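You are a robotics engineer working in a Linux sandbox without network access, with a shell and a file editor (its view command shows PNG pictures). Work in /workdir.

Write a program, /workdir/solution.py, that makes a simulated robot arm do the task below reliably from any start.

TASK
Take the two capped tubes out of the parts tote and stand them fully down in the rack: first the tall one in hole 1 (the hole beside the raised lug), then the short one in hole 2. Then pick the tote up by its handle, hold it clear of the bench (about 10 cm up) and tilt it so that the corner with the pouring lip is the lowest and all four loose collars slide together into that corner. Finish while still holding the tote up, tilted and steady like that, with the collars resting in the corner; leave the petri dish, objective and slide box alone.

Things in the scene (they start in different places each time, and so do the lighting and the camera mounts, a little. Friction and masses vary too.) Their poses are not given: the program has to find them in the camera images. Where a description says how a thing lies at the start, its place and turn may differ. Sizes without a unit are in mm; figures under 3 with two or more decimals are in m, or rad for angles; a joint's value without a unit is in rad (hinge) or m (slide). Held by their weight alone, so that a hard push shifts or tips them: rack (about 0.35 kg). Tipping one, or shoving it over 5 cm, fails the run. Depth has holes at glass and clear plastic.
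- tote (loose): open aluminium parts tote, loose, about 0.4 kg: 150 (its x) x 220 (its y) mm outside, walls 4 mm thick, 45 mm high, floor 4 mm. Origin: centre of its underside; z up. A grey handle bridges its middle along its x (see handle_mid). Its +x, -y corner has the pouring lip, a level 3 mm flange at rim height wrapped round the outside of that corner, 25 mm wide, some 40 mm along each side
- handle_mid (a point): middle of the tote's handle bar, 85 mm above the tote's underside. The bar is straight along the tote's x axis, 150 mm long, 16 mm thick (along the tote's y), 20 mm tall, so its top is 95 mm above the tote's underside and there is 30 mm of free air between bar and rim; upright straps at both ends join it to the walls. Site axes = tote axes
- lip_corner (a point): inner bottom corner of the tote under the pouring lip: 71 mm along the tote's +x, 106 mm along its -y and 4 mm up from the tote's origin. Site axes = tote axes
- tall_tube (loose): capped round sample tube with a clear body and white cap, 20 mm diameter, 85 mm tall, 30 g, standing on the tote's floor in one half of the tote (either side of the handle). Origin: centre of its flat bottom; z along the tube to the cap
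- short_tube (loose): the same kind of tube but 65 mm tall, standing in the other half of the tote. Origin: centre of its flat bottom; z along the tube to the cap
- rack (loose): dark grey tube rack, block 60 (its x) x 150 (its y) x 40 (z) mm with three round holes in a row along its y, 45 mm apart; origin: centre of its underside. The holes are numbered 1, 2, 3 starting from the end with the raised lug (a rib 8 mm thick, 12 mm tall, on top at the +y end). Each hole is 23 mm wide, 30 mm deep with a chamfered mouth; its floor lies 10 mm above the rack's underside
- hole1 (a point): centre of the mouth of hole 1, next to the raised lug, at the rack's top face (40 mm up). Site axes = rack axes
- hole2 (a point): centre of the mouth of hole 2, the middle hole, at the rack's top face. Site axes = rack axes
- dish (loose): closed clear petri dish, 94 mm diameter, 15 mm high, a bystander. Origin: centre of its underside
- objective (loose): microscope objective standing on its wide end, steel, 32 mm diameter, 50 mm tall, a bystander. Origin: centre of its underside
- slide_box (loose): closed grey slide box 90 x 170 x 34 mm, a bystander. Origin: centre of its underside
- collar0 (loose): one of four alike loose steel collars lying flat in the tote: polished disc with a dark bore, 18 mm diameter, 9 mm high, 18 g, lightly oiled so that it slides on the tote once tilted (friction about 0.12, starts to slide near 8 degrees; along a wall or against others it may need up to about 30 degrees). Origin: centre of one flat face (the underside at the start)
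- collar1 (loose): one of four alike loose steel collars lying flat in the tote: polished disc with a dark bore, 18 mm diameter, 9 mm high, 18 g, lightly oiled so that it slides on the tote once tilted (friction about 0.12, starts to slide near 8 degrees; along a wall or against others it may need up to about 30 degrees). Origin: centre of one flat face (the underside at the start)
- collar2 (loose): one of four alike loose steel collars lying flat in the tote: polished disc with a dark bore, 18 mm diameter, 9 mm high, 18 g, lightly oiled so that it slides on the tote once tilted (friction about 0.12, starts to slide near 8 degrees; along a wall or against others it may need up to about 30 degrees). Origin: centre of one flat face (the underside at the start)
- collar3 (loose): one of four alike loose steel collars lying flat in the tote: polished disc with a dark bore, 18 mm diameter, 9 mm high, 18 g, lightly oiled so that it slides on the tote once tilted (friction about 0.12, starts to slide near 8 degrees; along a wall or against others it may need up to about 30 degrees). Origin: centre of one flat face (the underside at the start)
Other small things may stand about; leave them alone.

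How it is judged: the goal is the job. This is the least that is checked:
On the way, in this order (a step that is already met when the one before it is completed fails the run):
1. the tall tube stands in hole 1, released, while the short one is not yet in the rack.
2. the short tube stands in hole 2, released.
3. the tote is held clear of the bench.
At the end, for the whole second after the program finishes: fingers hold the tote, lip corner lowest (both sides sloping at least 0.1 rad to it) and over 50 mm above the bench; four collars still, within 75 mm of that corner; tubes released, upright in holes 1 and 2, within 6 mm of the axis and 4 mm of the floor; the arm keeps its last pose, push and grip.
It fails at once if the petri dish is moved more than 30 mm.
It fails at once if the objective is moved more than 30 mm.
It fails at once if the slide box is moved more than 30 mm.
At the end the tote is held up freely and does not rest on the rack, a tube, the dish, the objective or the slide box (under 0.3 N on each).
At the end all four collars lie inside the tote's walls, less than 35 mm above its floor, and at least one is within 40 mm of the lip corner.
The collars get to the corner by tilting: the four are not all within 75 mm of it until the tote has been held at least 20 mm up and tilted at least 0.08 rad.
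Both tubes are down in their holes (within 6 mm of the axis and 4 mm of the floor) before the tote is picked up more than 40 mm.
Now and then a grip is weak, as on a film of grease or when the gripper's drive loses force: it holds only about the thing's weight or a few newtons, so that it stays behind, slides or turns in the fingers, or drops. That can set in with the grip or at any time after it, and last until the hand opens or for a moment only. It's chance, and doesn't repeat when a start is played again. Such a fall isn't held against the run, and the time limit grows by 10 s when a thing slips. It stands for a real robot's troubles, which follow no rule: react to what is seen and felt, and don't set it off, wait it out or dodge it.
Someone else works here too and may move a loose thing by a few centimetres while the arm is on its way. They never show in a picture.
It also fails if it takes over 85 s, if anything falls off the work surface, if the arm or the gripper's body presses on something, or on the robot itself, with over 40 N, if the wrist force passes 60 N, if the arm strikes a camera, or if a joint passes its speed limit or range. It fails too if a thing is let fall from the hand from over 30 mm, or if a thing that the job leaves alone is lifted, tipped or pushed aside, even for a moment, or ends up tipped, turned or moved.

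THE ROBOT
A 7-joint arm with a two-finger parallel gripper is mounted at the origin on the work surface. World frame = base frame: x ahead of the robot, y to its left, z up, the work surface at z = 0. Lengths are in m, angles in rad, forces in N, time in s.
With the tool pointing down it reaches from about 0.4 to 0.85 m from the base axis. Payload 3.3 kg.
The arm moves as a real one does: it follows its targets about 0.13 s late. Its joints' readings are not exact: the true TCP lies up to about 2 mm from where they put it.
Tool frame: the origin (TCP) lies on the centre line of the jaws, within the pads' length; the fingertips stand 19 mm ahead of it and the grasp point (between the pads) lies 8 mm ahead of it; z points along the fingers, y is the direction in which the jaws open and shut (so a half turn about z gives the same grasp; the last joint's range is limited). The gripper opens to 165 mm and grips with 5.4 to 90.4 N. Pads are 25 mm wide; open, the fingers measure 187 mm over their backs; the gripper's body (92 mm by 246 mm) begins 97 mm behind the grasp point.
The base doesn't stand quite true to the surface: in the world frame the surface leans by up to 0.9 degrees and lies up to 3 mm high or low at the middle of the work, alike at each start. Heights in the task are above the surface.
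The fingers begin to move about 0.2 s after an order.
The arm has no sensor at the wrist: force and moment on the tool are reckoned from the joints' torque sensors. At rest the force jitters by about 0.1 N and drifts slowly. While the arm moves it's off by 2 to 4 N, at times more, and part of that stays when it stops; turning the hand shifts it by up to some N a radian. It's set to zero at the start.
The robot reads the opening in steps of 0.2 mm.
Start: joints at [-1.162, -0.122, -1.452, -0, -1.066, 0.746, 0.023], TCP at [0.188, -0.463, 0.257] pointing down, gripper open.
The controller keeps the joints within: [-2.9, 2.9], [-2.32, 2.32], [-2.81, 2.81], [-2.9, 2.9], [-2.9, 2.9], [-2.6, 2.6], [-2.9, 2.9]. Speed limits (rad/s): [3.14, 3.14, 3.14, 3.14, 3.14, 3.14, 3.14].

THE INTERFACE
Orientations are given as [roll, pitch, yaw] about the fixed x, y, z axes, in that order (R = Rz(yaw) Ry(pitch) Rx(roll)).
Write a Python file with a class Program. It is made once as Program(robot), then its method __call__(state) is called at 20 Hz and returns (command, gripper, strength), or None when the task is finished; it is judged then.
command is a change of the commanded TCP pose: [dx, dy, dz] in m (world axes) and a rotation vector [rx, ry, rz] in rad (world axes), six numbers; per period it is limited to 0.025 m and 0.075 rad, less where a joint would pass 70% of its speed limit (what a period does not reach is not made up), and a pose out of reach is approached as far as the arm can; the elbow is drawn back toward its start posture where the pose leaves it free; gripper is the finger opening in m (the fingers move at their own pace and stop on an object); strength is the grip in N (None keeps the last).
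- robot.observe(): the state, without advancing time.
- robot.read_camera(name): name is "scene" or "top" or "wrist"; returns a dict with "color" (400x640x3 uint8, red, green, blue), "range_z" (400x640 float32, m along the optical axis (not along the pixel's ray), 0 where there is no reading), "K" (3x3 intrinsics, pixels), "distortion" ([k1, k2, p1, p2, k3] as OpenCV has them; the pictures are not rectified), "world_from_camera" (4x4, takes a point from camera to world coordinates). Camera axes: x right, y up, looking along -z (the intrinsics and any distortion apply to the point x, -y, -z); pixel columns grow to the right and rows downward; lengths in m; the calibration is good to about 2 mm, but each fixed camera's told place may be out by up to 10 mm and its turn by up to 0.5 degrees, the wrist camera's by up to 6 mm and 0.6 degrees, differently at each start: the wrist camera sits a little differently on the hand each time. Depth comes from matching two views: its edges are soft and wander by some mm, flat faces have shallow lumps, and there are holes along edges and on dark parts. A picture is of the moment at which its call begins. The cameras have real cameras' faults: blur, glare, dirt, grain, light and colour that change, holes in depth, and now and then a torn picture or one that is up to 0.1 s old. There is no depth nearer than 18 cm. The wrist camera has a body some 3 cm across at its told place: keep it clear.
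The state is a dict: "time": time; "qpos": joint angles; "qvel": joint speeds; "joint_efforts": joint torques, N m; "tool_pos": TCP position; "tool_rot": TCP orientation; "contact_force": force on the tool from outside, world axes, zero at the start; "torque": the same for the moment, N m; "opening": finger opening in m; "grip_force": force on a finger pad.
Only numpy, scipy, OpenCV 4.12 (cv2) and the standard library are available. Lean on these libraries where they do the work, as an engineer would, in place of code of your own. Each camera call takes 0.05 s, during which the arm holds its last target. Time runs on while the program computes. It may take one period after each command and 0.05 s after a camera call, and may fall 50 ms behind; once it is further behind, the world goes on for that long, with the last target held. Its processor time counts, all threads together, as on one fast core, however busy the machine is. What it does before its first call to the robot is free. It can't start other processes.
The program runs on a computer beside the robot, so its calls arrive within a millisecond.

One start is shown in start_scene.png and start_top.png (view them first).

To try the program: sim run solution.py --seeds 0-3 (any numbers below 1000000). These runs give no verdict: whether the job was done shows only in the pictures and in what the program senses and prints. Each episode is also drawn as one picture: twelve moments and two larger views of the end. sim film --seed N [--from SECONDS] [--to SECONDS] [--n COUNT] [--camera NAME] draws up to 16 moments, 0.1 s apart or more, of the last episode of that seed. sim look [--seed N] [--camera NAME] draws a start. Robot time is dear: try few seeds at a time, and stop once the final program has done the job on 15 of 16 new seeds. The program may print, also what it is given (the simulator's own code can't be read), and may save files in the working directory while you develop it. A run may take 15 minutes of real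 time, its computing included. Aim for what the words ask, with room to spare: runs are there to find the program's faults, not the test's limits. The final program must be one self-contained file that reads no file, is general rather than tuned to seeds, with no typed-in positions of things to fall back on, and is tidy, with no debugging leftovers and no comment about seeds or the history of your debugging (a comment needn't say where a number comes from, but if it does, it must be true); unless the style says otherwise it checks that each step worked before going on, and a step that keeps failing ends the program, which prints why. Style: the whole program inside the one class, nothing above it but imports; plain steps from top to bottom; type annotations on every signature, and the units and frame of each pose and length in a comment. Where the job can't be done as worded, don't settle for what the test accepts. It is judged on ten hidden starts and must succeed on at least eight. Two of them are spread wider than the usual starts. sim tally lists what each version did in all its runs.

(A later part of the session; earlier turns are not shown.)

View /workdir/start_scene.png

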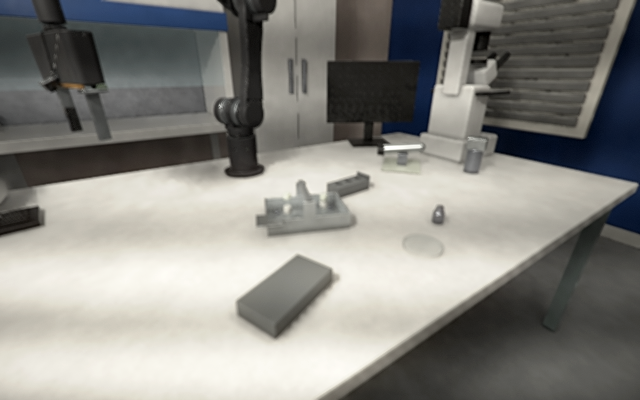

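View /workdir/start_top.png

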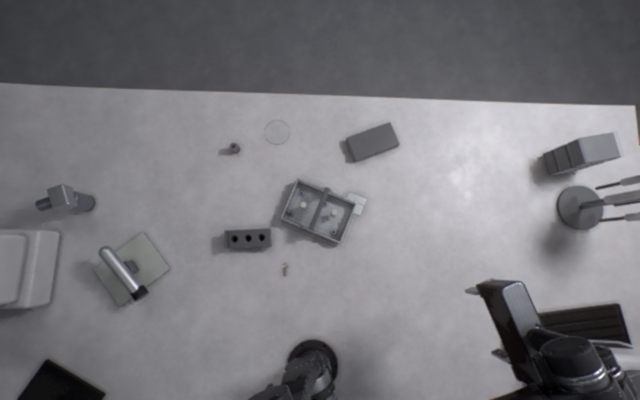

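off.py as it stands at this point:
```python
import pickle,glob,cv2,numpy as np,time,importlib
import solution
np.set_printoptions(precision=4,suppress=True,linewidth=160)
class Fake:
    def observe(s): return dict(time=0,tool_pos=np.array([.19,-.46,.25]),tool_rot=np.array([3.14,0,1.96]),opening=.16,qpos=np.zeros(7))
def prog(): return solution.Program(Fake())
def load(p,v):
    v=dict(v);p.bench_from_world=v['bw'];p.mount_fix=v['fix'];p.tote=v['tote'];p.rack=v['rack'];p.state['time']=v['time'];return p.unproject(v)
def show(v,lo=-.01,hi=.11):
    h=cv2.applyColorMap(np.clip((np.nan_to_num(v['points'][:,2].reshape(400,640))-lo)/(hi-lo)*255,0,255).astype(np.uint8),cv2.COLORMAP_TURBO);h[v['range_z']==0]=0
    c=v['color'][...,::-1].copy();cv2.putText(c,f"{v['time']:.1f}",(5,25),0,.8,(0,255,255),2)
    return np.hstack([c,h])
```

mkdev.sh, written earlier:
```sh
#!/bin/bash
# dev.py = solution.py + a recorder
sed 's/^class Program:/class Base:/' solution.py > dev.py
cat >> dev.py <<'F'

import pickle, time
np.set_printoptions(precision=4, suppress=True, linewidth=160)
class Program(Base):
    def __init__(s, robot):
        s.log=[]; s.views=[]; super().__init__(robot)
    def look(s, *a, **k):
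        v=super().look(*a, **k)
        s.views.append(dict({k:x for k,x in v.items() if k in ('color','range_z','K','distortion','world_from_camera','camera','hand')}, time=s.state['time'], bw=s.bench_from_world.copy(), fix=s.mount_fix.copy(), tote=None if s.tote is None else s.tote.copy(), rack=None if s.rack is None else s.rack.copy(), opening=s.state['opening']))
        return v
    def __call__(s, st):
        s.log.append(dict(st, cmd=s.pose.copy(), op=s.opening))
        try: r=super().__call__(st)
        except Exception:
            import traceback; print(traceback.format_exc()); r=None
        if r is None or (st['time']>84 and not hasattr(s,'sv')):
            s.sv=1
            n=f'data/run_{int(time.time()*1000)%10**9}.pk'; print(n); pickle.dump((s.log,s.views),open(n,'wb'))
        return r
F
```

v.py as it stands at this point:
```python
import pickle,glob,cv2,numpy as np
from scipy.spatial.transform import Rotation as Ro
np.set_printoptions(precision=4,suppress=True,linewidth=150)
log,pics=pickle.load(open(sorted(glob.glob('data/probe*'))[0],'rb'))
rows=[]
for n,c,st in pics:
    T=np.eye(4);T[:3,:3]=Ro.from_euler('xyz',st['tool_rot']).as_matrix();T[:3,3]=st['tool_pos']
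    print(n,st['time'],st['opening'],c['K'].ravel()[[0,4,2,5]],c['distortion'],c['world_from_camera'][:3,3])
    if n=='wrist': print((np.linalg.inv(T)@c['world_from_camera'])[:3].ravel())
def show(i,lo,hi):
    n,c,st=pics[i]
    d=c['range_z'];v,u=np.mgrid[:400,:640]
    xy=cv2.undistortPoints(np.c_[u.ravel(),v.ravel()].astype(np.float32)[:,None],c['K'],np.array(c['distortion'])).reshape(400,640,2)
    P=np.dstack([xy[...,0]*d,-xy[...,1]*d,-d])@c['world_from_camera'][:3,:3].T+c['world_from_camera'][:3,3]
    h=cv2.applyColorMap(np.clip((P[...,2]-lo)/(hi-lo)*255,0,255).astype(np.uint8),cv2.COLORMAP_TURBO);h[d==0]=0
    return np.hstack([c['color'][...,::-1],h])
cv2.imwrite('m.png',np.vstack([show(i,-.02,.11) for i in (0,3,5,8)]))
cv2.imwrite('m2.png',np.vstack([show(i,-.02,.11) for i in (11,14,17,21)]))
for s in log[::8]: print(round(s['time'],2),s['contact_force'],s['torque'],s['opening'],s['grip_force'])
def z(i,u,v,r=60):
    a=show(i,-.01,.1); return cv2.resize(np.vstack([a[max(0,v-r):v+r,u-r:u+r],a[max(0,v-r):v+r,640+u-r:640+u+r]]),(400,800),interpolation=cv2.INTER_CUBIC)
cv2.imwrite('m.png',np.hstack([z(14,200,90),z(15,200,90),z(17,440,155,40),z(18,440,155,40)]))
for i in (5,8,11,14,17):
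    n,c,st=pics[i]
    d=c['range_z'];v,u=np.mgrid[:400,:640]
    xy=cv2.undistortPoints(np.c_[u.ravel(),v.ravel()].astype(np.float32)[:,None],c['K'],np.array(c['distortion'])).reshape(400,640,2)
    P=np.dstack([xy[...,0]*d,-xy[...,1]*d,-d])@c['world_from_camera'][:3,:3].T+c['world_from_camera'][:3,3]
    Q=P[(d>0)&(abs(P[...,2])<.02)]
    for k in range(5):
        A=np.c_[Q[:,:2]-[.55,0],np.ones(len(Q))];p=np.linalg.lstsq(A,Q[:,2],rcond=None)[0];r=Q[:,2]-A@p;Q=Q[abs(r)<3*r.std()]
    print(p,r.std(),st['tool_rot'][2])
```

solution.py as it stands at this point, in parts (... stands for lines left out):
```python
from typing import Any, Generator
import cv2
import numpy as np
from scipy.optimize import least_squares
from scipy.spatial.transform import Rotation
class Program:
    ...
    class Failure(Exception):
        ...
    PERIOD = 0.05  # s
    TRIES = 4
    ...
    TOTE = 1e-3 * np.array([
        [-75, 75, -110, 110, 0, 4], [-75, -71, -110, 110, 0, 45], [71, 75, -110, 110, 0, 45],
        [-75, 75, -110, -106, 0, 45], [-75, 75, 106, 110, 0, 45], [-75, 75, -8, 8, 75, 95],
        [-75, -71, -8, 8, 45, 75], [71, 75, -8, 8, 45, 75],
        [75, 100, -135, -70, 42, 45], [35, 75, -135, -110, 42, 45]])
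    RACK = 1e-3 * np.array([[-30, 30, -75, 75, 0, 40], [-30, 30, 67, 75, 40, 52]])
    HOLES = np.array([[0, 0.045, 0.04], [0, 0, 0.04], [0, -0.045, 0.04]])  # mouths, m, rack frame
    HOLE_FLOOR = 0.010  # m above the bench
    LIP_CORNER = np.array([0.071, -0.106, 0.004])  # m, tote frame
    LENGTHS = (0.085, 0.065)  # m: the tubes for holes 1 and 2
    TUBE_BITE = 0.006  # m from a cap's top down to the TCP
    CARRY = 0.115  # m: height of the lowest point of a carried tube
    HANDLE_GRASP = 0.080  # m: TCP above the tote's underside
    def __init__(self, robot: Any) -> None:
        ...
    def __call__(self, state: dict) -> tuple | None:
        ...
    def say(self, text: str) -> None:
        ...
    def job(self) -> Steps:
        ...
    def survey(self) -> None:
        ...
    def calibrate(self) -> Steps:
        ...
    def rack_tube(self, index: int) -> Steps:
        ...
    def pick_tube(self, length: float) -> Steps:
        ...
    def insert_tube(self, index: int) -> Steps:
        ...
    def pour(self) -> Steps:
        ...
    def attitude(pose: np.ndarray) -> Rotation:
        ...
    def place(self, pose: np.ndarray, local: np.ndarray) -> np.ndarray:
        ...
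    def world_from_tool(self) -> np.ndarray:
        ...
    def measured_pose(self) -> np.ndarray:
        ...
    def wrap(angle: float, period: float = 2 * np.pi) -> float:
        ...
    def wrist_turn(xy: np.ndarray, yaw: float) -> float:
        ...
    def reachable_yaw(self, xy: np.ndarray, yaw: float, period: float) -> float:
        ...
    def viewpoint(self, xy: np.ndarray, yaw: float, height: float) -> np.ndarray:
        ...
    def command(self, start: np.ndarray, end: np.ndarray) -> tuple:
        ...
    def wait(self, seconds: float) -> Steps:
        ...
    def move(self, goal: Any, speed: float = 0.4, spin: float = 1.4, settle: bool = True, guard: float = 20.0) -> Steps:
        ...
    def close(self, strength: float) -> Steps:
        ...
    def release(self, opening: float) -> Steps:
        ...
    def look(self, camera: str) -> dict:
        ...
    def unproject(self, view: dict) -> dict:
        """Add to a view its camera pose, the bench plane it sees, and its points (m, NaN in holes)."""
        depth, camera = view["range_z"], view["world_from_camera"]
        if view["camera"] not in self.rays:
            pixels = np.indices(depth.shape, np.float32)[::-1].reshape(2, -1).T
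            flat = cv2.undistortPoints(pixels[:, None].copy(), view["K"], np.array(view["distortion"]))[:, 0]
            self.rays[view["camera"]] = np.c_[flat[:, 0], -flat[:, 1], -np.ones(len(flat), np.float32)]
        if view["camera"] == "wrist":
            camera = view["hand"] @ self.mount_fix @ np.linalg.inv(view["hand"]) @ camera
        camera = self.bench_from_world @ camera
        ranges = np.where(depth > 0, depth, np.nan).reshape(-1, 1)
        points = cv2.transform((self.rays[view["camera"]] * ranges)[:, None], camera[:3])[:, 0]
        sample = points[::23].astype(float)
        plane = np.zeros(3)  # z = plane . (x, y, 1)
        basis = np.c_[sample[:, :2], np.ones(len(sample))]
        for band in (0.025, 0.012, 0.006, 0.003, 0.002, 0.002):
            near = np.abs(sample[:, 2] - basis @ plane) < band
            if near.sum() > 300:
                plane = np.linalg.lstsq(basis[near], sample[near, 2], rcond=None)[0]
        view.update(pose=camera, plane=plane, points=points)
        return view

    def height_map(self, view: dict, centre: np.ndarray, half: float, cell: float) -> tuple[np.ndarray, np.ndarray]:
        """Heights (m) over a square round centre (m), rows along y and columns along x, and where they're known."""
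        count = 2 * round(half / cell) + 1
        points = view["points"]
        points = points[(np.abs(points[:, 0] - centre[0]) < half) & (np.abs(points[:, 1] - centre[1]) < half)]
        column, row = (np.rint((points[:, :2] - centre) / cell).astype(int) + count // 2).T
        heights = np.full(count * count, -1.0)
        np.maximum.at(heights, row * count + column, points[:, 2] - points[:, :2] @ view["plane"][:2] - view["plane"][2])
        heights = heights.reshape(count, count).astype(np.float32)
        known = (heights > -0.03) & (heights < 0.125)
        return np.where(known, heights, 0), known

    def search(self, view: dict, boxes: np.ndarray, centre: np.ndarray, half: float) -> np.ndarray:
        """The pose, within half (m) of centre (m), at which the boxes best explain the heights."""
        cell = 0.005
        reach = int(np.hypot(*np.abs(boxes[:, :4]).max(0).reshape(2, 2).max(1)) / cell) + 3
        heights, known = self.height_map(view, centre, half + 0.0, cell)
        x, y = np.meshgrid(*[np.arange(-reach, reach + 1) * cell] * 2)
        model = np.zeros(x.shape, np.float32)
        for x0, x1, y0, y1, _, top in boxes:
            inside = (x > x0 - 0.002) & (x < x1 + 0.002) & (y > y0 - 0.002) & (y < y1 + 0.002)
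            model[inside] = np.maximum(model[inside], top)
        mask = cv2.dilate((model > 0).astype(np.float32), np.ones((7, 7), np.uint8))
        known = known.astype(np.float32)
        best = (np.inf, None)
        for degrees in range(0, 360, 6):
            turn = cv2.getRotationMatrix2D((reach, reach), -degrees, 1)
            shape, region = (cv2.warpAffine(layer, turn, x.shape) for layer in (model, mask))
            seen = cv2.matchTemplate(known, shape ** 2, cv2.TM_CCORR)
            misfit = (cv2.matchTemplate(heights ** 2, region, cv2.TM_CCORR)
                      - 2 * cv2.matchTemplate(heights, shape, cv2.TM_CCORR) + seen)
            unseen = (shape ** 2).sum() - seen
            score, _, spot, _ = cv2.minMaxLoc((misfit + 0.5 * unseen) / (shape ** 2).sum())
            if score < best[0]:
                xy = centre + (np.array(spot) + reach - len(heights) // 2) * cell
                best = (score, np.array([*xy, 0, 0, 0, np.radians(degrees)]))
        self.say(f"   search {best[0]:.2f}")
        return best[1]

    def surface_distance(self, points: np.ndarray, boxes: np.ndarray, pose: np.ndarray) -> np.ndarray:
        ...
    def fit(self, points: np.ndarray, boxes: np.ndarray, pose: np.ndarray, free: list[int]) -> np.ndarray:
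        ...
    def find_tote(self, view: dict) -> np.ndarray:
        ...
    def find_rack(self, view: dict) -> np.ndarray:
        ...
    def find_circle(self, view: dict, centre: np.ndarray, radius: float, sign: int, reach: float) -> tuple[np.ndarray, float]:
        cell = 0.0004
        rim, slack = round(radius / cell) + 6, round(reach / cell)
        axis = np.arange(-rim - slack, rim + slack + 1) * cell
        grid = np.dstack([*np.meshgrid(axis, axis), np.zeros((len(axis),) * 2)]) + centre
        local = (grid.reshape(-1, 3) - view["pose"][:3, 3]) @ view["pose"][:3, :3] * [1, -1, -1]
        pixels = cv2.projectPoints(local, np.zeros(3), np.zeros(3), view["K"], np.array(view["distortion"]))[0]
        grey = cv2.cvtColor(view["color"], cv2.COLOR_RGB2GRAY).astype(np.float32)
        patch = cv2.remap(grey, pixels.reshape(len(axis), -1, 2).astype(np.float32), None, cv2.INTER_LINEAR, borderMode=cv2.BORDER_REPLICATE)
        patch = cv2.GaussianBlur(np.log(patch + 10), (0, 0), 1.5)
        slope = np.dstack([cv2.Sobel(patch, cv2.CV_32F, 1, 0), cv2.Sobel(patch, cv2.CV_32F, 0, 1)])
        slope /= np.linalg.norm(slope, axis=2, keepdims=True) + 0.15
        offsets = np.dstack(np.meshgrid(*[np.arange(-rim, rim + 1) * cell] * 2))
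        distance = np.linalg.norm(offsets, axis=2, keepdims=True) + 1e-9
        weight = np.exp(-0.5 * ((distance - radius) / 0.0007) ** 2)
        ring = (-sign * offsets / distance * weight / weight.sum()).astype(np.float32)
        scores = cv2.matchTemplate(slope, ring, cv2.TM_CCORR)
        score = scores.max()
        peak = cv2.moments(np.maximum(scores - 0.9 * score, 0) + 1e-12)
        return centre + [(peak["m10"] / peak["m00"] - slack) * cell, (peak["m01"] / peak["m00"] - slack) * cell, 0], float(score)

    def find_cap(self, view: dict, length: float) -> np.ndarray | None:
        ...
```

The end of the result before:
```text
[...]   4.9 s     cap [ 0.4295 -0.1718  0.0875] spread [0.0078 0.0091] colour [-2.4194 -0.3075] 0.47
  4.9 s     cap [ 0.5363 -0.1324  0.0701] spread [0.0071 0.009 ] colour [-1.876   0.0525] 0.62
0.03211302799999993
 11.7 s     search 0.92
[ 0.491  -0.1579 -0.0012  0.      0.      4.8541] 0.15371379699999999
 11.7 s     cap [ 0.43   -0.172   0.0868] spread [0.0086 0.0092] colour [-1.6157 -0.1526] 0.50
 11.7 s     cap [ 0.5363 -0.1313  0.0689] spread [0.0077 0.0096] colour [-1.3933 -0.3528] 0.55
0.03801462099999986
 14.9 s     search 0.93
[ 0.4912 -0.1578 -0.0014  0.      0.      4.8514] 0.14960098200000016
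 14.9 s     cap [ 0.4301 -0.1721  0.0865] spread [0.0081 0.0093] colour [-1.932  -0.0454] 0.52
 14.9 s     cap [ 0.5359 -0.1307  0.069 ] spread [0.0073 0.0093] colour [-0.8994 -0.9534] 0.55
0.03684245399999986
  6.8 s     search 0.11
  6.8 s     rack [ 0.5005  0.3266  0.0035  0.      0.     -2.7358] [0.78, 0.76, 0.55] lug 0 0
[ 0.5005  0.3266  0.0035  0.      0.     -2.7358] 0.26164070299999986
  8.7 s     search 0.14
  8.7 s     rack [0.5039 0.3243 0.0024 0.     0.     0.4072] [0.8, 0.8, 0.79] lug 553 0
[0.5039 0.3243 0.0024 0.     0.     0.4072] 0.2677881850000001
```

```bash
cd /workdir; python3 - <<'E'
s=open('solution.py').read()
a=s.index("        heights = np.full(count * count, -1.0)"); b=s.index("    def search(")
s=s[:a]+'''        rise = points[:, 2] - points[:, :2] @ view["plane"][:2] - view["plane"][2]
        keep = (rise > -0.03) & (rise < 0.105)
        cells = (row * count + column)[keep]
        hits = np.bincount(cells, minlength=count * count).reshape(count, count)
        sums = np.bincount(cells, rise[keep], count * count).reshape(count, count)
        return (sums / np.maximum(hits, 1)).astype(np.float32), (hits > 0).astype(np.float32)

'''+s[b:]
s=s.replace('''        known = known.astype(np.float32)
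''','''        model = cv2.GaussianBlur(model, (0, 0), 1.2)
        heights = known * cv2.GaussianBlur(heights, (0, 0), 1.2) / (cv2.GaussianBlur(known, (0, 0), 1.2) + 1e-6)
''')
a=s.index("        grid = np.dstack([*np.meshgrid(axis"); b=s.index("        patch = cv2.GaussianBlur(np.log")
s=s[:a]+'''        square = np.array([[0, 0], [1, 0], [1, 1], [0, 1]], np.float32)
        corners = centre + np.c_[(2 * square - 1) * axis[-1], np.zeros(4)]
        local = (corners - view["pose"][:3, 3]) @ view["pose"][:3, :3] * [1, -1, -1]
        pixels = cv2.projectPoints(local, np.zeros(3), np.zeros(3), view["K"], np.array(view["distortion"]))[0]
        warp = cv2.getPerspectiveTransform(pixels.astype(np.float32), square * (len(axis) - 1))
        grey = cv2.cvtColor(view["color"], cv2.COLOR_RGB2GRAY).astype(np.float32)
        patch = cv2.warpPerspective(grey, warp, (len(axis), len(axis)), borderMode=cv2.BORDER_REPLICATE)
'''+s[b:]
open('solution.py','w').write(s)
E
cat > t1.py <<'E'
from off import *
log,pics=pickle.load(open(sorted(glob.glob('data/probe*'))[0],'rb'))
p=prog()
def mk(i):
    n,c,st=pics[i];p.state=st;return p.unproject(dict(c,camera=n,hand=p.world_from_tool()))
v=mk(0)
for b in (p.TOTE,p.RACK):
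    t=time.process_time();r=p.search(v,b,np.array([.55,0]),.55);print(r,time.process_time()-t)
    if b is p.TOTE:p.tote=r
    else:p.rack=r
for i in (5,8,17,21):
    t=time.process_time();v=mk(i);print(p.find_tote(v),time.process_time()-t)
for i in (11,14):
    t=time.process_time();v=mk(i);print(p.find_rack(v),time.process_time()-t)
E
python3 t1.py
```

```text
  0.1 s     search 0.19
[ 0.5    -0.16    0.      0.      0.      4.8171] 0.06946511
  0.1 s     search 0.05
[0.515  0.335  0.     0.     0.     3.5605] 0.06241007200000004
  3.0 s     search 0.25
[ 0.4938 -0.1541  0.0001  0.      0.      4.8509] 0.20525040700000008
  4.9 s     search 0.45
[ 0.4812 -0.0879  0.      0.      0.      4.8384] 0.14318787600000005
 11.7 s     search 0.42
[ 0.491  -0.1579 -0.0012  0.      0.      4.8541] 0.15480044000000004
 14.9 s     search 0.41
[ 0.4912 -0.1578 -0.0014  0.      0.      4.8514] 0.15002212300000006
  6.8 s     search 0.10
  6.8 s     rack [ 0.5005  0.3266  0.0035  0.      0.     -2.7357] [0.78, 0.76, 0.55] lug 0 0
[ 0.5005  0.3266  0.0035  0.      0.     -2.7357] 0.163063878
  8.7 s     search 0.06
  8.7 s     rack [0.5039 0.3243 0.0024 0.     0.     0.4074] [0.8, 0.8, 0.79] lug 0 558
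[0.5039 0.3243 0.0024 0.     0.     0.4074] 0.3837983599999999
```

```bash
cd /workdir; python3 - <<'E'
s=open('solution.py').read()
a=s.index("    def height_map("); b=s.index("    def search(")
s=s[:a]+'''    def height_map(self, view: dict, centre: np.ndarray, half: float, cell: float) -> tuple[np.ndarray, np.ndarray]:
        """Smoothed heights (m) within half (m) of centre (m), rows along y, and a mask of where they're known."""
        count = 2 * round(half / cell) + 1
        points = view["points"]
        points = points[(np.abs(points[:, 0] - centre[0]) < half) & (np.abs(points[:, 1] - centre[1]) < half)]
        rise = points[:, 2] - points[:, :2] @ view["plane"][:2] - view["plane"][2]
        keep = (rise > -0.03) & (rise < 0.105)
        column, row = ((points[keep, :2] - centre) * 2 / cell + count).astype(int).T
        tops = np.full((2 * count, 2 * count), -1.0)
        np.maximum.at(tops.ravel(), row * 2 * count + column, rise[keep])
        sums, hits = (cv2.resize(layer.astype(np.float32), (count, count), interpolation=cv2.INTER_AREA)
                      for layer in (tops * (tops > -1), tops > -1))
        known = (hits > 0).astype(np.float32)
        return known * cv2.GaussianBlur(sums, (0, 0), 1.2) / (cv2.GaussianBlur(hits, (0, 0), 1.2) + 1e-6), known

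'''+s[b:]
s=s.replace('''        heights = known * cv2.GaussianBlur(heights, (0, 0), 1.2) / (cv2.GaussianBlur(known, (0, 0), 1.2) + 1e-6)
''','')
open('solution.py','w').write(s)
E
cat >> t1.py <<'E'
cv2.imwrite('m.png',cv2.resize(np.hstack([p.height_map(mk(i),np.array([.49,-.16]),.2,.005)[0] for i in (0,5,8,17)])*2500,None,fx=4,fy=4,interpolation=0))
E
python3 t1.py
```

View /workdir/m.png

```text
  0.1 s     search 0.19
[ 0.5    -0.16    0.      0.      0.      4.8171] 0.07085610200000003
  0.1 s     search 0.04
[0.515  0.335  0.     0.     0.     3.5605] 0.065683406
  3.0 s     search 0.28
[ 0.4938 -0.1541  0.0001  0.      0.      4.8509] 0.20500588600000003
  4.9 s     search 0.60
[ 0.4812 -0.0879  0.      0.      0.      4.8384] 0.14512724700000001
 11.7 s     search 0.56
[ 0.491  -0.1579 -0.0012  0.      0.      4.8541] 0.15598021099999992
 14.9 s     search 0.57
[ 0.4912 -0.1578 -0.0014  0.      0.      4.8514] 0.1469008489999999
  6.8 s     search 0.08
  6.8 s     rack [ 0.5005  0.3266  0.0035  0.      0.     -2.7357] [0.78, 0.76, 0.55] lug 0 0
[ 0.5005  0.3266  0.0035  0.      0.     -2.7357] 0.153312208
  8.7 s     search 0.06
  8.7 s     rack [0.5039 0.3243 0.0024 0.     0.     0.4074] [0.8, 0.8, 0.79] lug 558 0
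[0.5039 0.3243 0.0024 0.     0.     0.4074] 0.3943900280000001
[ WARN:0@1.355] global loadsave.cpp:1063 imwrite_ Unsupported depth image for selected encoder is fallbacked to CV_8U.
```

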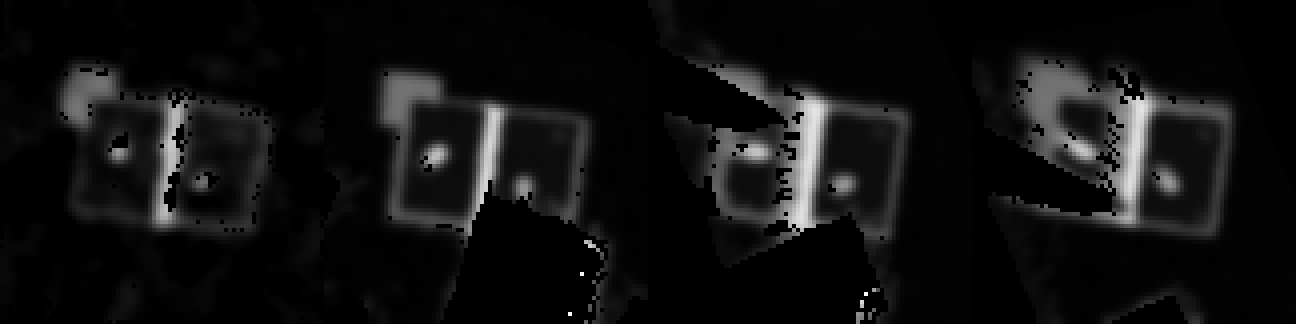

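```bash
cd /workdir; python3 - <<'E'
s=open('solution.py').read()
s=s.replace('''        ranges = np.where(depth > 0, depth, np.nan).reshape(-1, 1)
''','''        kernel = np.ones((3, 3), np.uint8)
        jump = cv2.dilate(depth, kernel) - cv2.erode(np.where(depth > 0, depth, np.inf), kernel)
        ranges = np.where((depth > 0) & (jump < 0.05 * depth), depth, np.nan).reshape(-1, 1)
''')
open('solution.py','w').write(s)
E
python3 t1.py; ./mkdev.sh; sim run dev.py --seeds 0-1
```

```text
  0.1 s     search 0.19
[ 0.5    -0.16    0.      0.      0.      4.8171] 0.06761341799999987
  0.1 s     search 0.04
[0.515  0.335  0.     0.     0.     3.5605] 0.06635591499999993
  3.0 s     search 0.27
[ 0.4936 -0.1552  0.0001  0.      0.      4.8353] 0.18928004899999995
  4.9 s     search 0.35
[ 0.4906 -0.1574 -0.0003  0.      0.      4.8469] 0.15534870899999986
 11.7 s     search 0.31
[ 0.4909 -0.158  -0.0011  0.      0.      4.8539] 0.17395412200000004
 14.9 s     search 0.28
[ 0.4914 -0.1577 -0.0011  0.      0.      4.8526] 0.16074039699999987
  6.8 s     search 0.08
  6.8 s     rack [ 0.5005  0.3266  0.0035  0.      0.     -2.7357] [0.78, 0.76, 0.55] lug 0 0
[ 0.5005  0.3266  0.0035  0.      0.     -2.7357] 0.17840010299999998
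  8.7 s     search 0.06
  8.7 s     rack [0.5039 0.3243 0.0024 0.     0.     0.4074] [0.8, 0.8, 0.79] lug 556 0
[0.5039 0.3243 0.0024 0.     0.     0.4074] 0.3749740720000001
seed 0: ran (15.48 s, 1.33 s of it while the program computed)
  peaks (forces smoothed over 0.04 s; joint_speed as a share of its limit): {'wrist_N': 4.37, 'joint_speed': 0.48}
  printed:
      0.1 s     search 0.18
      0.1 s     search 0.04
      0.1 s  tote [ 0.5    -0.16    0.      0.      0.      4.8171] rack [0.515  0.335  0.     0.     0.     0.4189]
      4.4 s     search 0.04
      4.4 s     rack [0.5047 0.3316 0.001  0.     0.     0.4072] [0.76, 0.75, 0.68] lug 0 613
      8.0 s     search 0.05
      8.0 s     rack [0.5079 0.3249 0.0017 0.     0.     0.4085] [0.77, 0.76, 0.7] lug 3 918
      8.0 s     search 0.04
      8.0 s     rack [ 0.5044  0.3312 -0.0072  0.      0.      0.4071] [0.76, 0.75, 0.68] lug 0 601
      8.0 s     search 0.04
      8.0 s     rack [ 0.5091  0.3257 -0.0067  0.      0.      0.4085] [0.77, 0.76, 0.7] lug 2 920
      8.0 s     search 0.04
      8.0 s     rack [ 0.5068  0.3284 -0.      0.      0.      0.4085] [0.77, 0.76, 0.7] lug 3 923
      8.0 s  calib slopes [0.0132 0.006  0.0018 0.0078] offset [ 0.0035 -0.0011] 0.006614058761748169 rack [ 0.5068  0.3284 -0.      0.      0.      0.4085]
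     11.2 s     search 0.25
     11.2 s  tote [ 0.495  -0.158   0.0023  0.      0.      4.8572] cap None
     12.4 s     search 0.25
     12.4 s  tote [ 0.4948 -0.1582  0.0021  0.      0.      4.8566] cap None
     13.4 s     search 0.25
     13.4 s  tote [ 0.4955 -0.1575  0.0021  0.      0.      4.8428] cap None
     14.0 s     search 0.26
     14.0 s  tote [ 0.4951 -0.1579  0.002   0.      0.      4.8563] cap None
     14.0 s  giving up: tube
    data/run_214558717.pk
seed 1: ran (16.18 s, 1.28 s of it while the program computed)
  peaks (forces smoothed over 0.04 s; joint_speed as a share of its limit): {'wrist_N': 3.87, 'joint_speed': 0.48}
  printed:
      0.1 s     search 0.19
      0.1 s     search 0.07
      0.1 s  tote [ 0.405 -0.265  0.     0.     0.     5.236] rack [0.375 0.3   0.    0.    0.    0.   ]
      3.7 s     search 0.06
      3.7 s     rack [0.3853 0.2855 0.0001 0.     0.     0.0295] [0.74, 0.73, 0.72] lug 0 683
      7.8 s     search 0.03
      7.8 s     rack [0.3751 0.2794 0.0007 0.     0.     0.0138] [0.79, 0.78, 0.68] lug 0 926
      7.8 s     search 0.06
      7.8 s     rack [ 0.3856  0.2854 -0.0063  0.      0.      0.0296] [0.74, 0.73, 0.71] lug 0 644
      7.8 s     search 0.03
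      7.8 s     rack [ 0.3758  0.28   -0.0056  0.      0.      0.0135] [0.79, 0.78, 0.68] lug 0 913
      7.8 s     search 0.03
      7.8 s     rack [ 0.3807  0.2827 -0.0001  0.      0.      0.0135] [0.79, 0.78, 0.68] lug 0 914
      7.8 s  calib slopes [0.0127 0.0062 0.0025 0.0016] offset [0.0027 0.0049] 0.005573191425637016 rack [ 0.3807  0.2827 -0.0001  0.      0.      0.0135]
     10.9 s     search 0.25
     10.9 s  tote [ 0.4124 -0.2738  0.0021  0.      0.      5.2144] cap None
     12.4 s     search 0.24
     12.4 s  tote [ 0.4121 -0.2742  0.0025  0.      0.      5.2158] cap None
     13.8 s     search 0.24
     13.8 s  tote [ 0.412  -0.2742  0.0026  0.      0.      5.2157] cap None
     14.7 s     search 0.25
     14.7 s  tote [ 0.4123 -0.274   0.0024  0.      0.      5.2149] cap None
     14.7 s  giving up: tube
    data/run_214559841.pk
seed 0 drawn, picture: /workdir/pics/film_3_0.png
seed 1 drawn, picture: /workdir/pics/film_3_1.png
2 run
[ WARN:0@1.442] global loadsave.cpp:1063 imwrite_ Unsupported depth image for selected encoder is fallbacked to CV_8U.
```

```bash
cd /workdir; python3 - <<'E'
from off import *
p=prog();ims=[]
for f,ii in (('214558717',(3,)),('214559841',(1,2,3))):
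    log,views=pickle.load(open(f'data/run_{f}.pk','rb'))
    for i in ii: ims.append(show(load(p,views[i])))
cv2.imwrite('m.png',np.vstack(ims))
E
```

View /workdir/m.png

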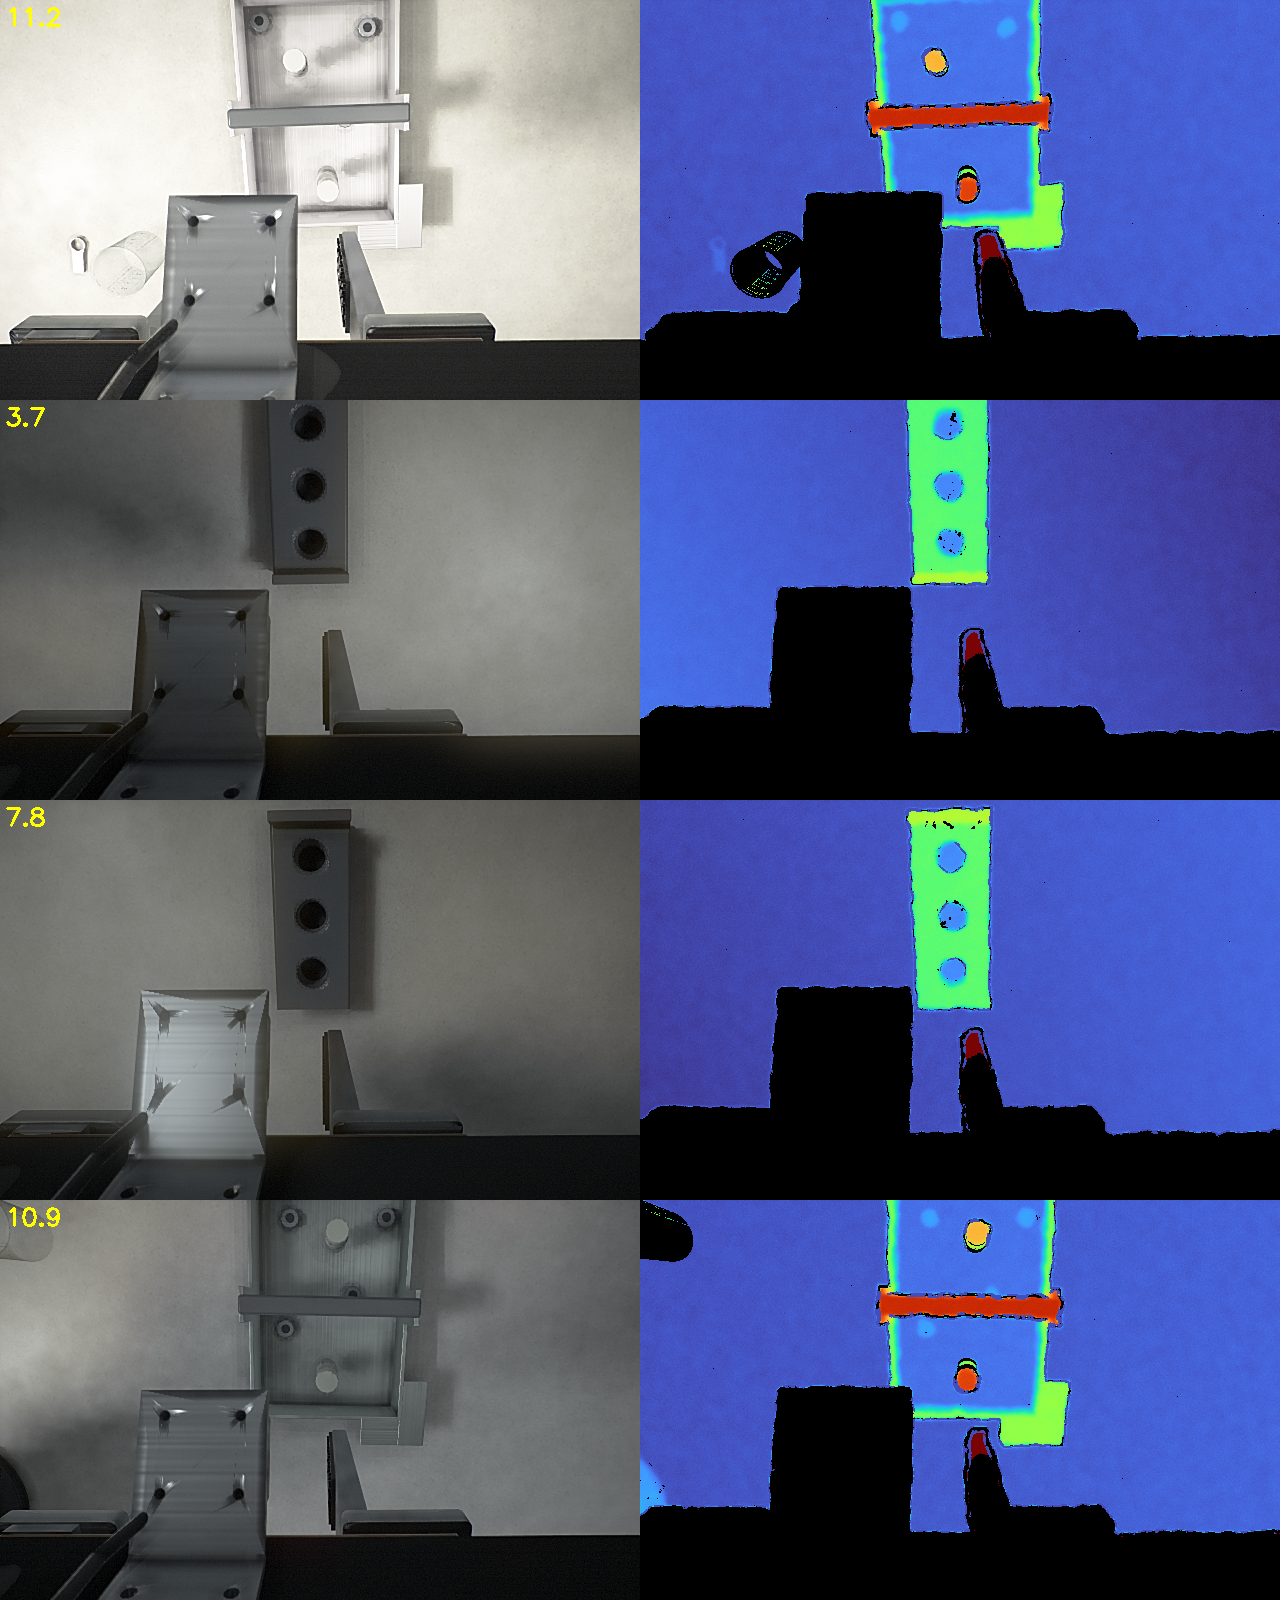

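```bash
cd /workdir; python3 - <<'E'
from off import *
from scipy.spatial.transform import Rotation as Ro
p=prog()
for f in ('214558717','214559841'):
    log,views=pickle.load(open(f'data/run_{f}.pk','rb'))
    for i in (1,2):
        v=load(p,views[i]);print(Ro.from_matrix(v['hand'][:3,:3]).as_euler('xyz'),(np.linalg.inv(v['hand'])@v['world_from_camera'])[:3].ravel(),v['K'].ravel())
        r=p.find_rack(v)
        print([p.find_circle(v,p.place(r,m-[0,0,.002]),.0118,-1,.005)[0][:2] for m in p.HOLES])
        print(p.fit(v['points'][v['points'][:,2]>.015],p.RACK,r,[0,1,2,5]))
    for s in log[::6]: print(round(s['time'],2),s['qpos'],s['tool_pos'],s['cmd'][:3]) if s['time']<9 and f[-1]=='1' else 0
E
```

View /workdir/pics/film_3_1.png

```text
[ 3.1411 -0.0004  1.9884] [ 0.0024 -0.9715 -0.2368 -0.0787 -1.     -0.0021 -0.0016 -0.0204  0.0011  0.2368 -0.9715 -0.1908] [391.36   0.   322.73   0.   390.91 199.64   0.     0.     1.  ]
  4.4 s     search 0.04
  4.4 s     rack [0.5047 0.3316 0.001  0.     0.     0.4072] [0.76, 0.75, 0.68] lug 0 613
[array([0.4867, 0.3734]), array([0.5044, 0.332 ]), array([0.523 , 0.2892])]
[0.5047 0.3312 0.0012 0.     0.     0.4079]
[ 3.1412  0.0007 -1.1538] [-0.0009 -0.9717 -0.2363 -0.0773 -1.      0.0008  0.0005 -0.0209 -0.0003  0.2363 -0.9717 -0.1904] [391.36   0.   322.73   0.   390.91 199.64   0.     0.     1.  ]
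  8.0 s     search 0.05
  8.0 s     rack [0.5079 0.3249 0.0017 0.     0.     0.4085] [0.77, 0.76, 0.7] lug 3 918
[array([0.4898, 0.3667]), array([0.5077, 0.3254]), array([0.5262, 0.2826])]
[0.5085 0.3247 0.0019 0.     0.     0.4002]
[-3.1415 -0.0005  1.5729] [-0.0004 -0.9717 -0.2362 -0.0775 -1.      0.0003  0.0004 -0.0208 -0.0003  0.2362 -0.9717 -0.1905] [391.36   0.   322.73   0.   390.91 199.64   0.     0.     1.  ]
  3.7 s     search 0.06
  3.7 s     rack [0.3853 0.2855 0.0001 0.     0.     0.0295] [0.74, 0.73, 0.72] lug 0 683
[array([0.3842, 0.3307]), array([0.3848, 0.286 ]), array([0.3869, 0.2399])]
[0.3858 0.2847 0.0003 0.     0.     0.014 ]
[ 3.1414  0.0011 -1.5681] [-0.0009 -0.9717 -0.2361 -0.0773 -1.      0.0007  0.0009 -0.021  -0.0007  0.2361 -0.9717 -0.1906] [391.36   0.   322.73   0.   390.91 199.64   0.     0.     1.  ]
  7.8 s     search 0.03
  7.8 s     rack [0.3751 0.2794 0.0007 0.     0.     0.0138] [0.79, 0.78, 0.68] lug 0 926
[array([0.3745, 0.3243]), array([0.3752, 0.2795]), array([0.3757, 0.2345])]
[0.3761 0.2787 0.0008 0.     0.     0.0207]
0.0 [-1.16   -0.1201 -1.4545  0.0017 -1.0671  0.7439  0.0234] [ 0.1894 -0.462   0.2549] [ 0.1894 -0.462   0.2549]
0.6 [-1.1155 -0.1196 -1.4547 -0.0039 -1.0657  0.7441  0.0861] [ 0.2077 -0.4547  0.2548] [ 0.2312 -0.4451  0.2505]
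0.9 [-0.8724 -0.1086 -1.4661 -0.0004 -1.055   0.7285  0.376 ] [ 0.3165 -0.3954  0.2439] [ 0.3434 -0.3743  0.2376]
1.2 [-0.6039 -0.0946 -1.4787 -0.0005 -1.0435  0.7134  0.6924] [ 0.415  -0.3006  0.2309] [ 0.4349 -0.2748  0.2247]
1.5 [-0.3379 -0.0795 -1.49   -0.0005 -1.0318  0.6991  1.0085] [ 0.4851 -0.183   0.218 ] [ 0.4978 -0.1533  0.2117]
1.8 [-0.0725 -0.063  -1.4999 -0.0004 -1.0197  0.6854  1.3267] [ 0.5222 -0.0498  0.205 ] [ 0.5271 -0.0178  0.1988]
2.1 [ 0.1915 -0.0454 -1.5084 -0.0004 -1.0074  0.6725  1.645 ] [0.5232 0.0894 0.1921] [0.5196 0.1222 0.1859]
2.4 [ 0.4548 -0.0266 -1.5156 -0.0007 -0.9947  0.6601  1.9634] [0.4876 0.2251 0.1792] [0.4752 0.2571 0.1729]
2.7 [ 0.7133 -0.0076 -1.5214  0.0011 -0.9823  0.6486  2.2699] [0.4179 0.347  0.1667] [0.405  0.3664 0.1612]
3.0 [ 0.7838 -0.0021 -1.5232 -0.0004 -0.9786  0.646   2.3558] [0.394  0.3761 0.1631] [0.396 0.377 0.16 ]
3.3 [ 0.7798  0.0001 -1.5277 -0.0013 -0.9742  0.6403  2.3537] [0.3972 0.3755 0.1597] [0.396 0.377 0.16 ]
3.88 [ 0.7841  0.0003 -1.5279  0.0006 -0.9735  0.6396  2.3518] [0.3952 0.3782 0.1596] [0.396 0.377 0.16 ]
4.17 [ 0.7803 -0.0102 -1.5398  0.0014 -0.9758  0.6352  2.2089] [0.3936 0.3741 0.1586] [0.3958 0.3649 0.16  ]
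4.47 [ 0.7473 -0.0502 -1.5765  0.0015 -0.9913  0.6238  1.7797] [0.3936 0.3498 0.1587] [0.3945 0.3409 0.16  ]
4.78 [ 0.7153 -0.0923 -1.614   0.0014 -1.0076  0.6125  1.3266] [0.3918 0.3259 0.1588] [0.3921 0.3174 0.16  ]
5.08 [ 0.6843 -0.1347 -1.6506  0.0014 -1.0242  0.602   0.8765] [0.3886 0.3029 0.1589] [0.3886 0.2944 0.16  ]
5.38 [ 0.6534 -0.1776 -1.6865  0.0014 -1.0411  0.5923  0.4268] [0.3843 0.2804 0.159 ] [0.384 0.272 0.16 ]
5.67 [ 0.6228 -0.2212 -1.7216  0.0014 -1.0586  0.5833 -0.0227] [0.3789 0.2586 0.159 ] [0.3784 0.2502 0.16  ]
5.97 [ 0.5924 -0.2653 -1.7558  0.0014 -1.0766  0.5751 -0.4721] [0.3725 0.2375 0.1591] [0.3718 0.229  0.16  ]
6.28 [ 0.5631 -0.3084 -1.788   0.0009 -1.0946  0.568  -0.9014] [0.3655 0.2175 0.1592] [0.3651 0.2105 0.16  ]
6.58 [ 0.5544 -0.3212 -1.7971  0.0003 -1.1002  0.5664 -1.0215] [0.3633 0.2114 0.1593] [0.3643 0.2085 0.16  ]
6.88 [ 0.5485 -0.3246 -1.7977 -0.0007 -1.1028  0.5661 -1.0231] [0.3638 0.2083 0.1603] [0.3643 0.2085 0.16  ]
7.17 [ 0.5448 -0.3251 -1.7979 -0.0013 -1.1029  0.5677 -1.0216] [0.3642 0.2064 0.1604] [0.3643 0.2085 0.16  ]
7.47 [ 0.5483 -0.3248 -1.7979  0.0003 -1.1008  0.5676 -1.0239] [0.3639 0.2088 0.1604] [0.3643 0.2085 0.16  ]
8.32 [ 0.5477 -0.3226 -1.7982  0.001  -1.0993  0.5666 -1.0237] [0.3645 0.2093 0.1594] [0.3682 0.2074 0.1599]
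8.62 [ 0.376  -0.3217 -1.7829  0.0016 -1.1003  0.5776 -1.0534] [0.3967 0.1449 0.1671] [0.4078 0.1192 0.1729]
8.93 [ 0.0881 -0.3186 -1.7502  0.0014 -1.1059  0.5986 -1.0989] [0.4246 0.0265 0.183 ] [ 0.4276 -0.0007  0.1892]
```

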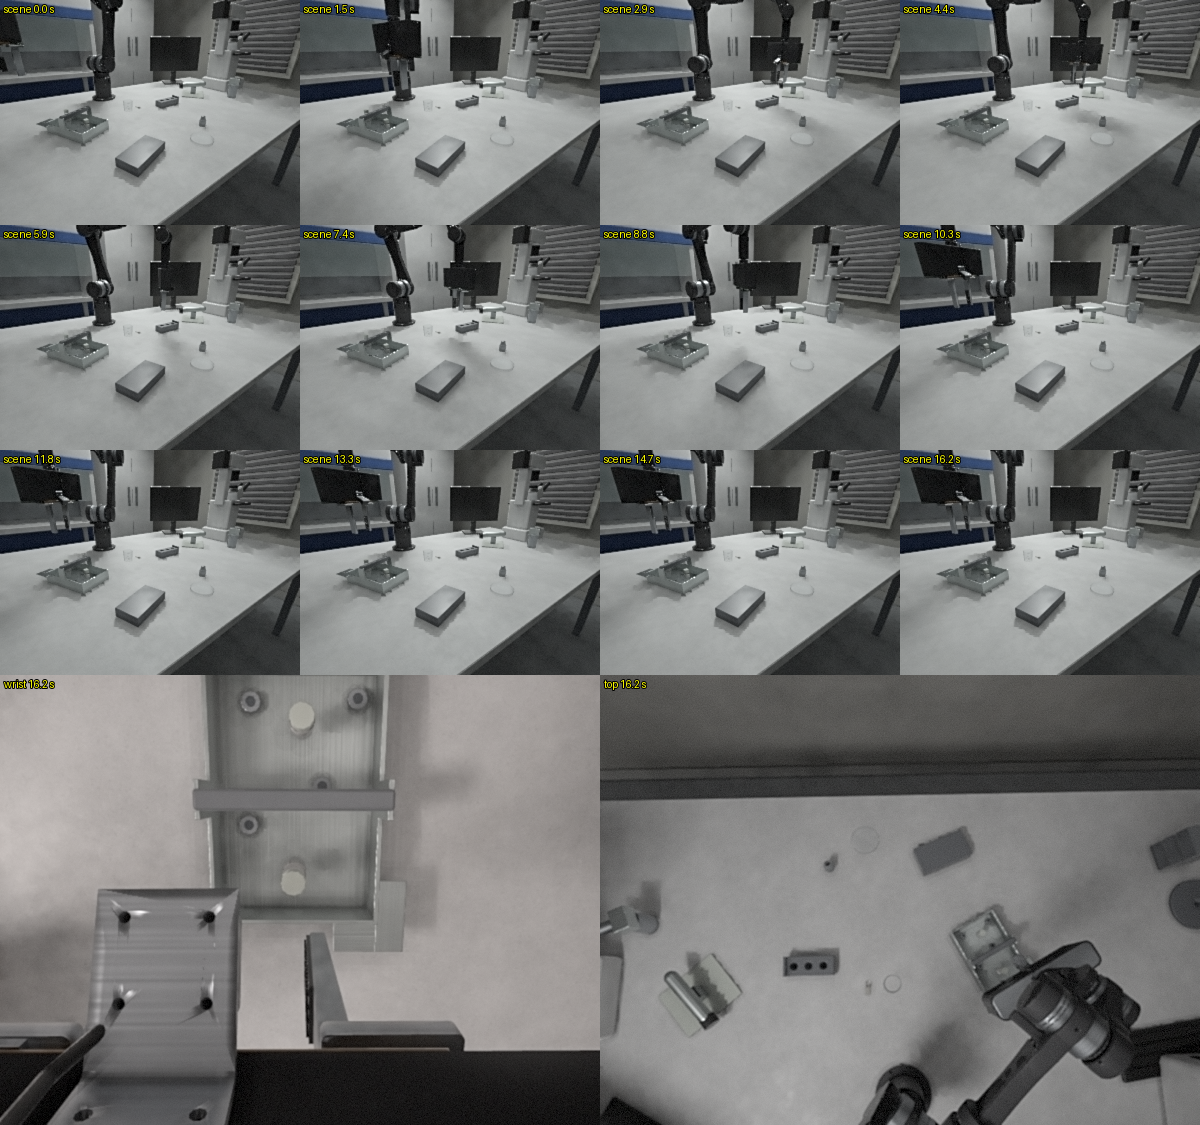

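```bash
cd /workdir; cat > pat.py <<'E'
from off import *
def patch(v,c,r=.02,n=200):
    ax=np.linspace(-r,r,n);g=np.dstack([*np.meshgrid(ax,ax),np.zeros((n,n))])+c
    l=(g.reshape(-1,3)-v['pose'][:3,3])@v['pose'][:3,:3]*[1,-1,-1]
    px=cv2.projectPoints(l,np.zeros(3),np.zeros(3),v['K'],np.array(v['distortion']))[0].reshape(n,n,2).astype(np.float32)
    a=cv2.remap(v['color'][...,::-1].copy(),px,None,cv2.INTER_CUBIC)
    a=cv2.normalize(a,None,0,255,cv2.NORM_MINMAX)
    for R in (.010,.0115,.015):
        for t in np.linspace(0,6.28,13): cv2.circle(a,(int(n/2+np.cos(t)*R/r*n/2),int(n/2+np.sin(t)*R/r*n/2)),1,(0,0,255),-1)
    return a
E
python3 - <<'E'
from pat import *
p=prog();rows=[]
for f in ('214558717','214559841'):
    log,views=pickle.load(open(f'data/run_{f}.pk','rb'))
    row=[]
    for i in (1,2):
        v=load(p,views[i]); r=p.find_rack(v)
        row+=[patch(v,p.place(r,m-[0,0,.002])) for m in p.HOLES]
    rows.append(np.hstack(row))
cv2.imwrite('m.png',np.vstack(rows))
E
```

View /workdir/m.png

```text
  4.4 s     search 0.04
  4.4 s     rack [0.5047 0.3316 0.001  0.     0.     0.4072] [0.76, 0.75, 0.68] lug 0 613
  8.0 s     search 0.05
  8.0 s     rack [0.5079 0.3249 0.0017 0.     0.     0.4085] [0.77, 0.76, 0.7] lug 3 918
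  3.7 s     search 0.06
  3.7 s     rack [0.3853 0.2855 0.0001 0.     0.     0.0295] [0.74, 0.73, 0.72] lug 0 683
  7.8 s     search 0.03
  7.8 s     rack [0.3751 0.2794 0.0007 0.     0.     0.0138] [0.79, 0.78, 0.68] lug 0 926
```

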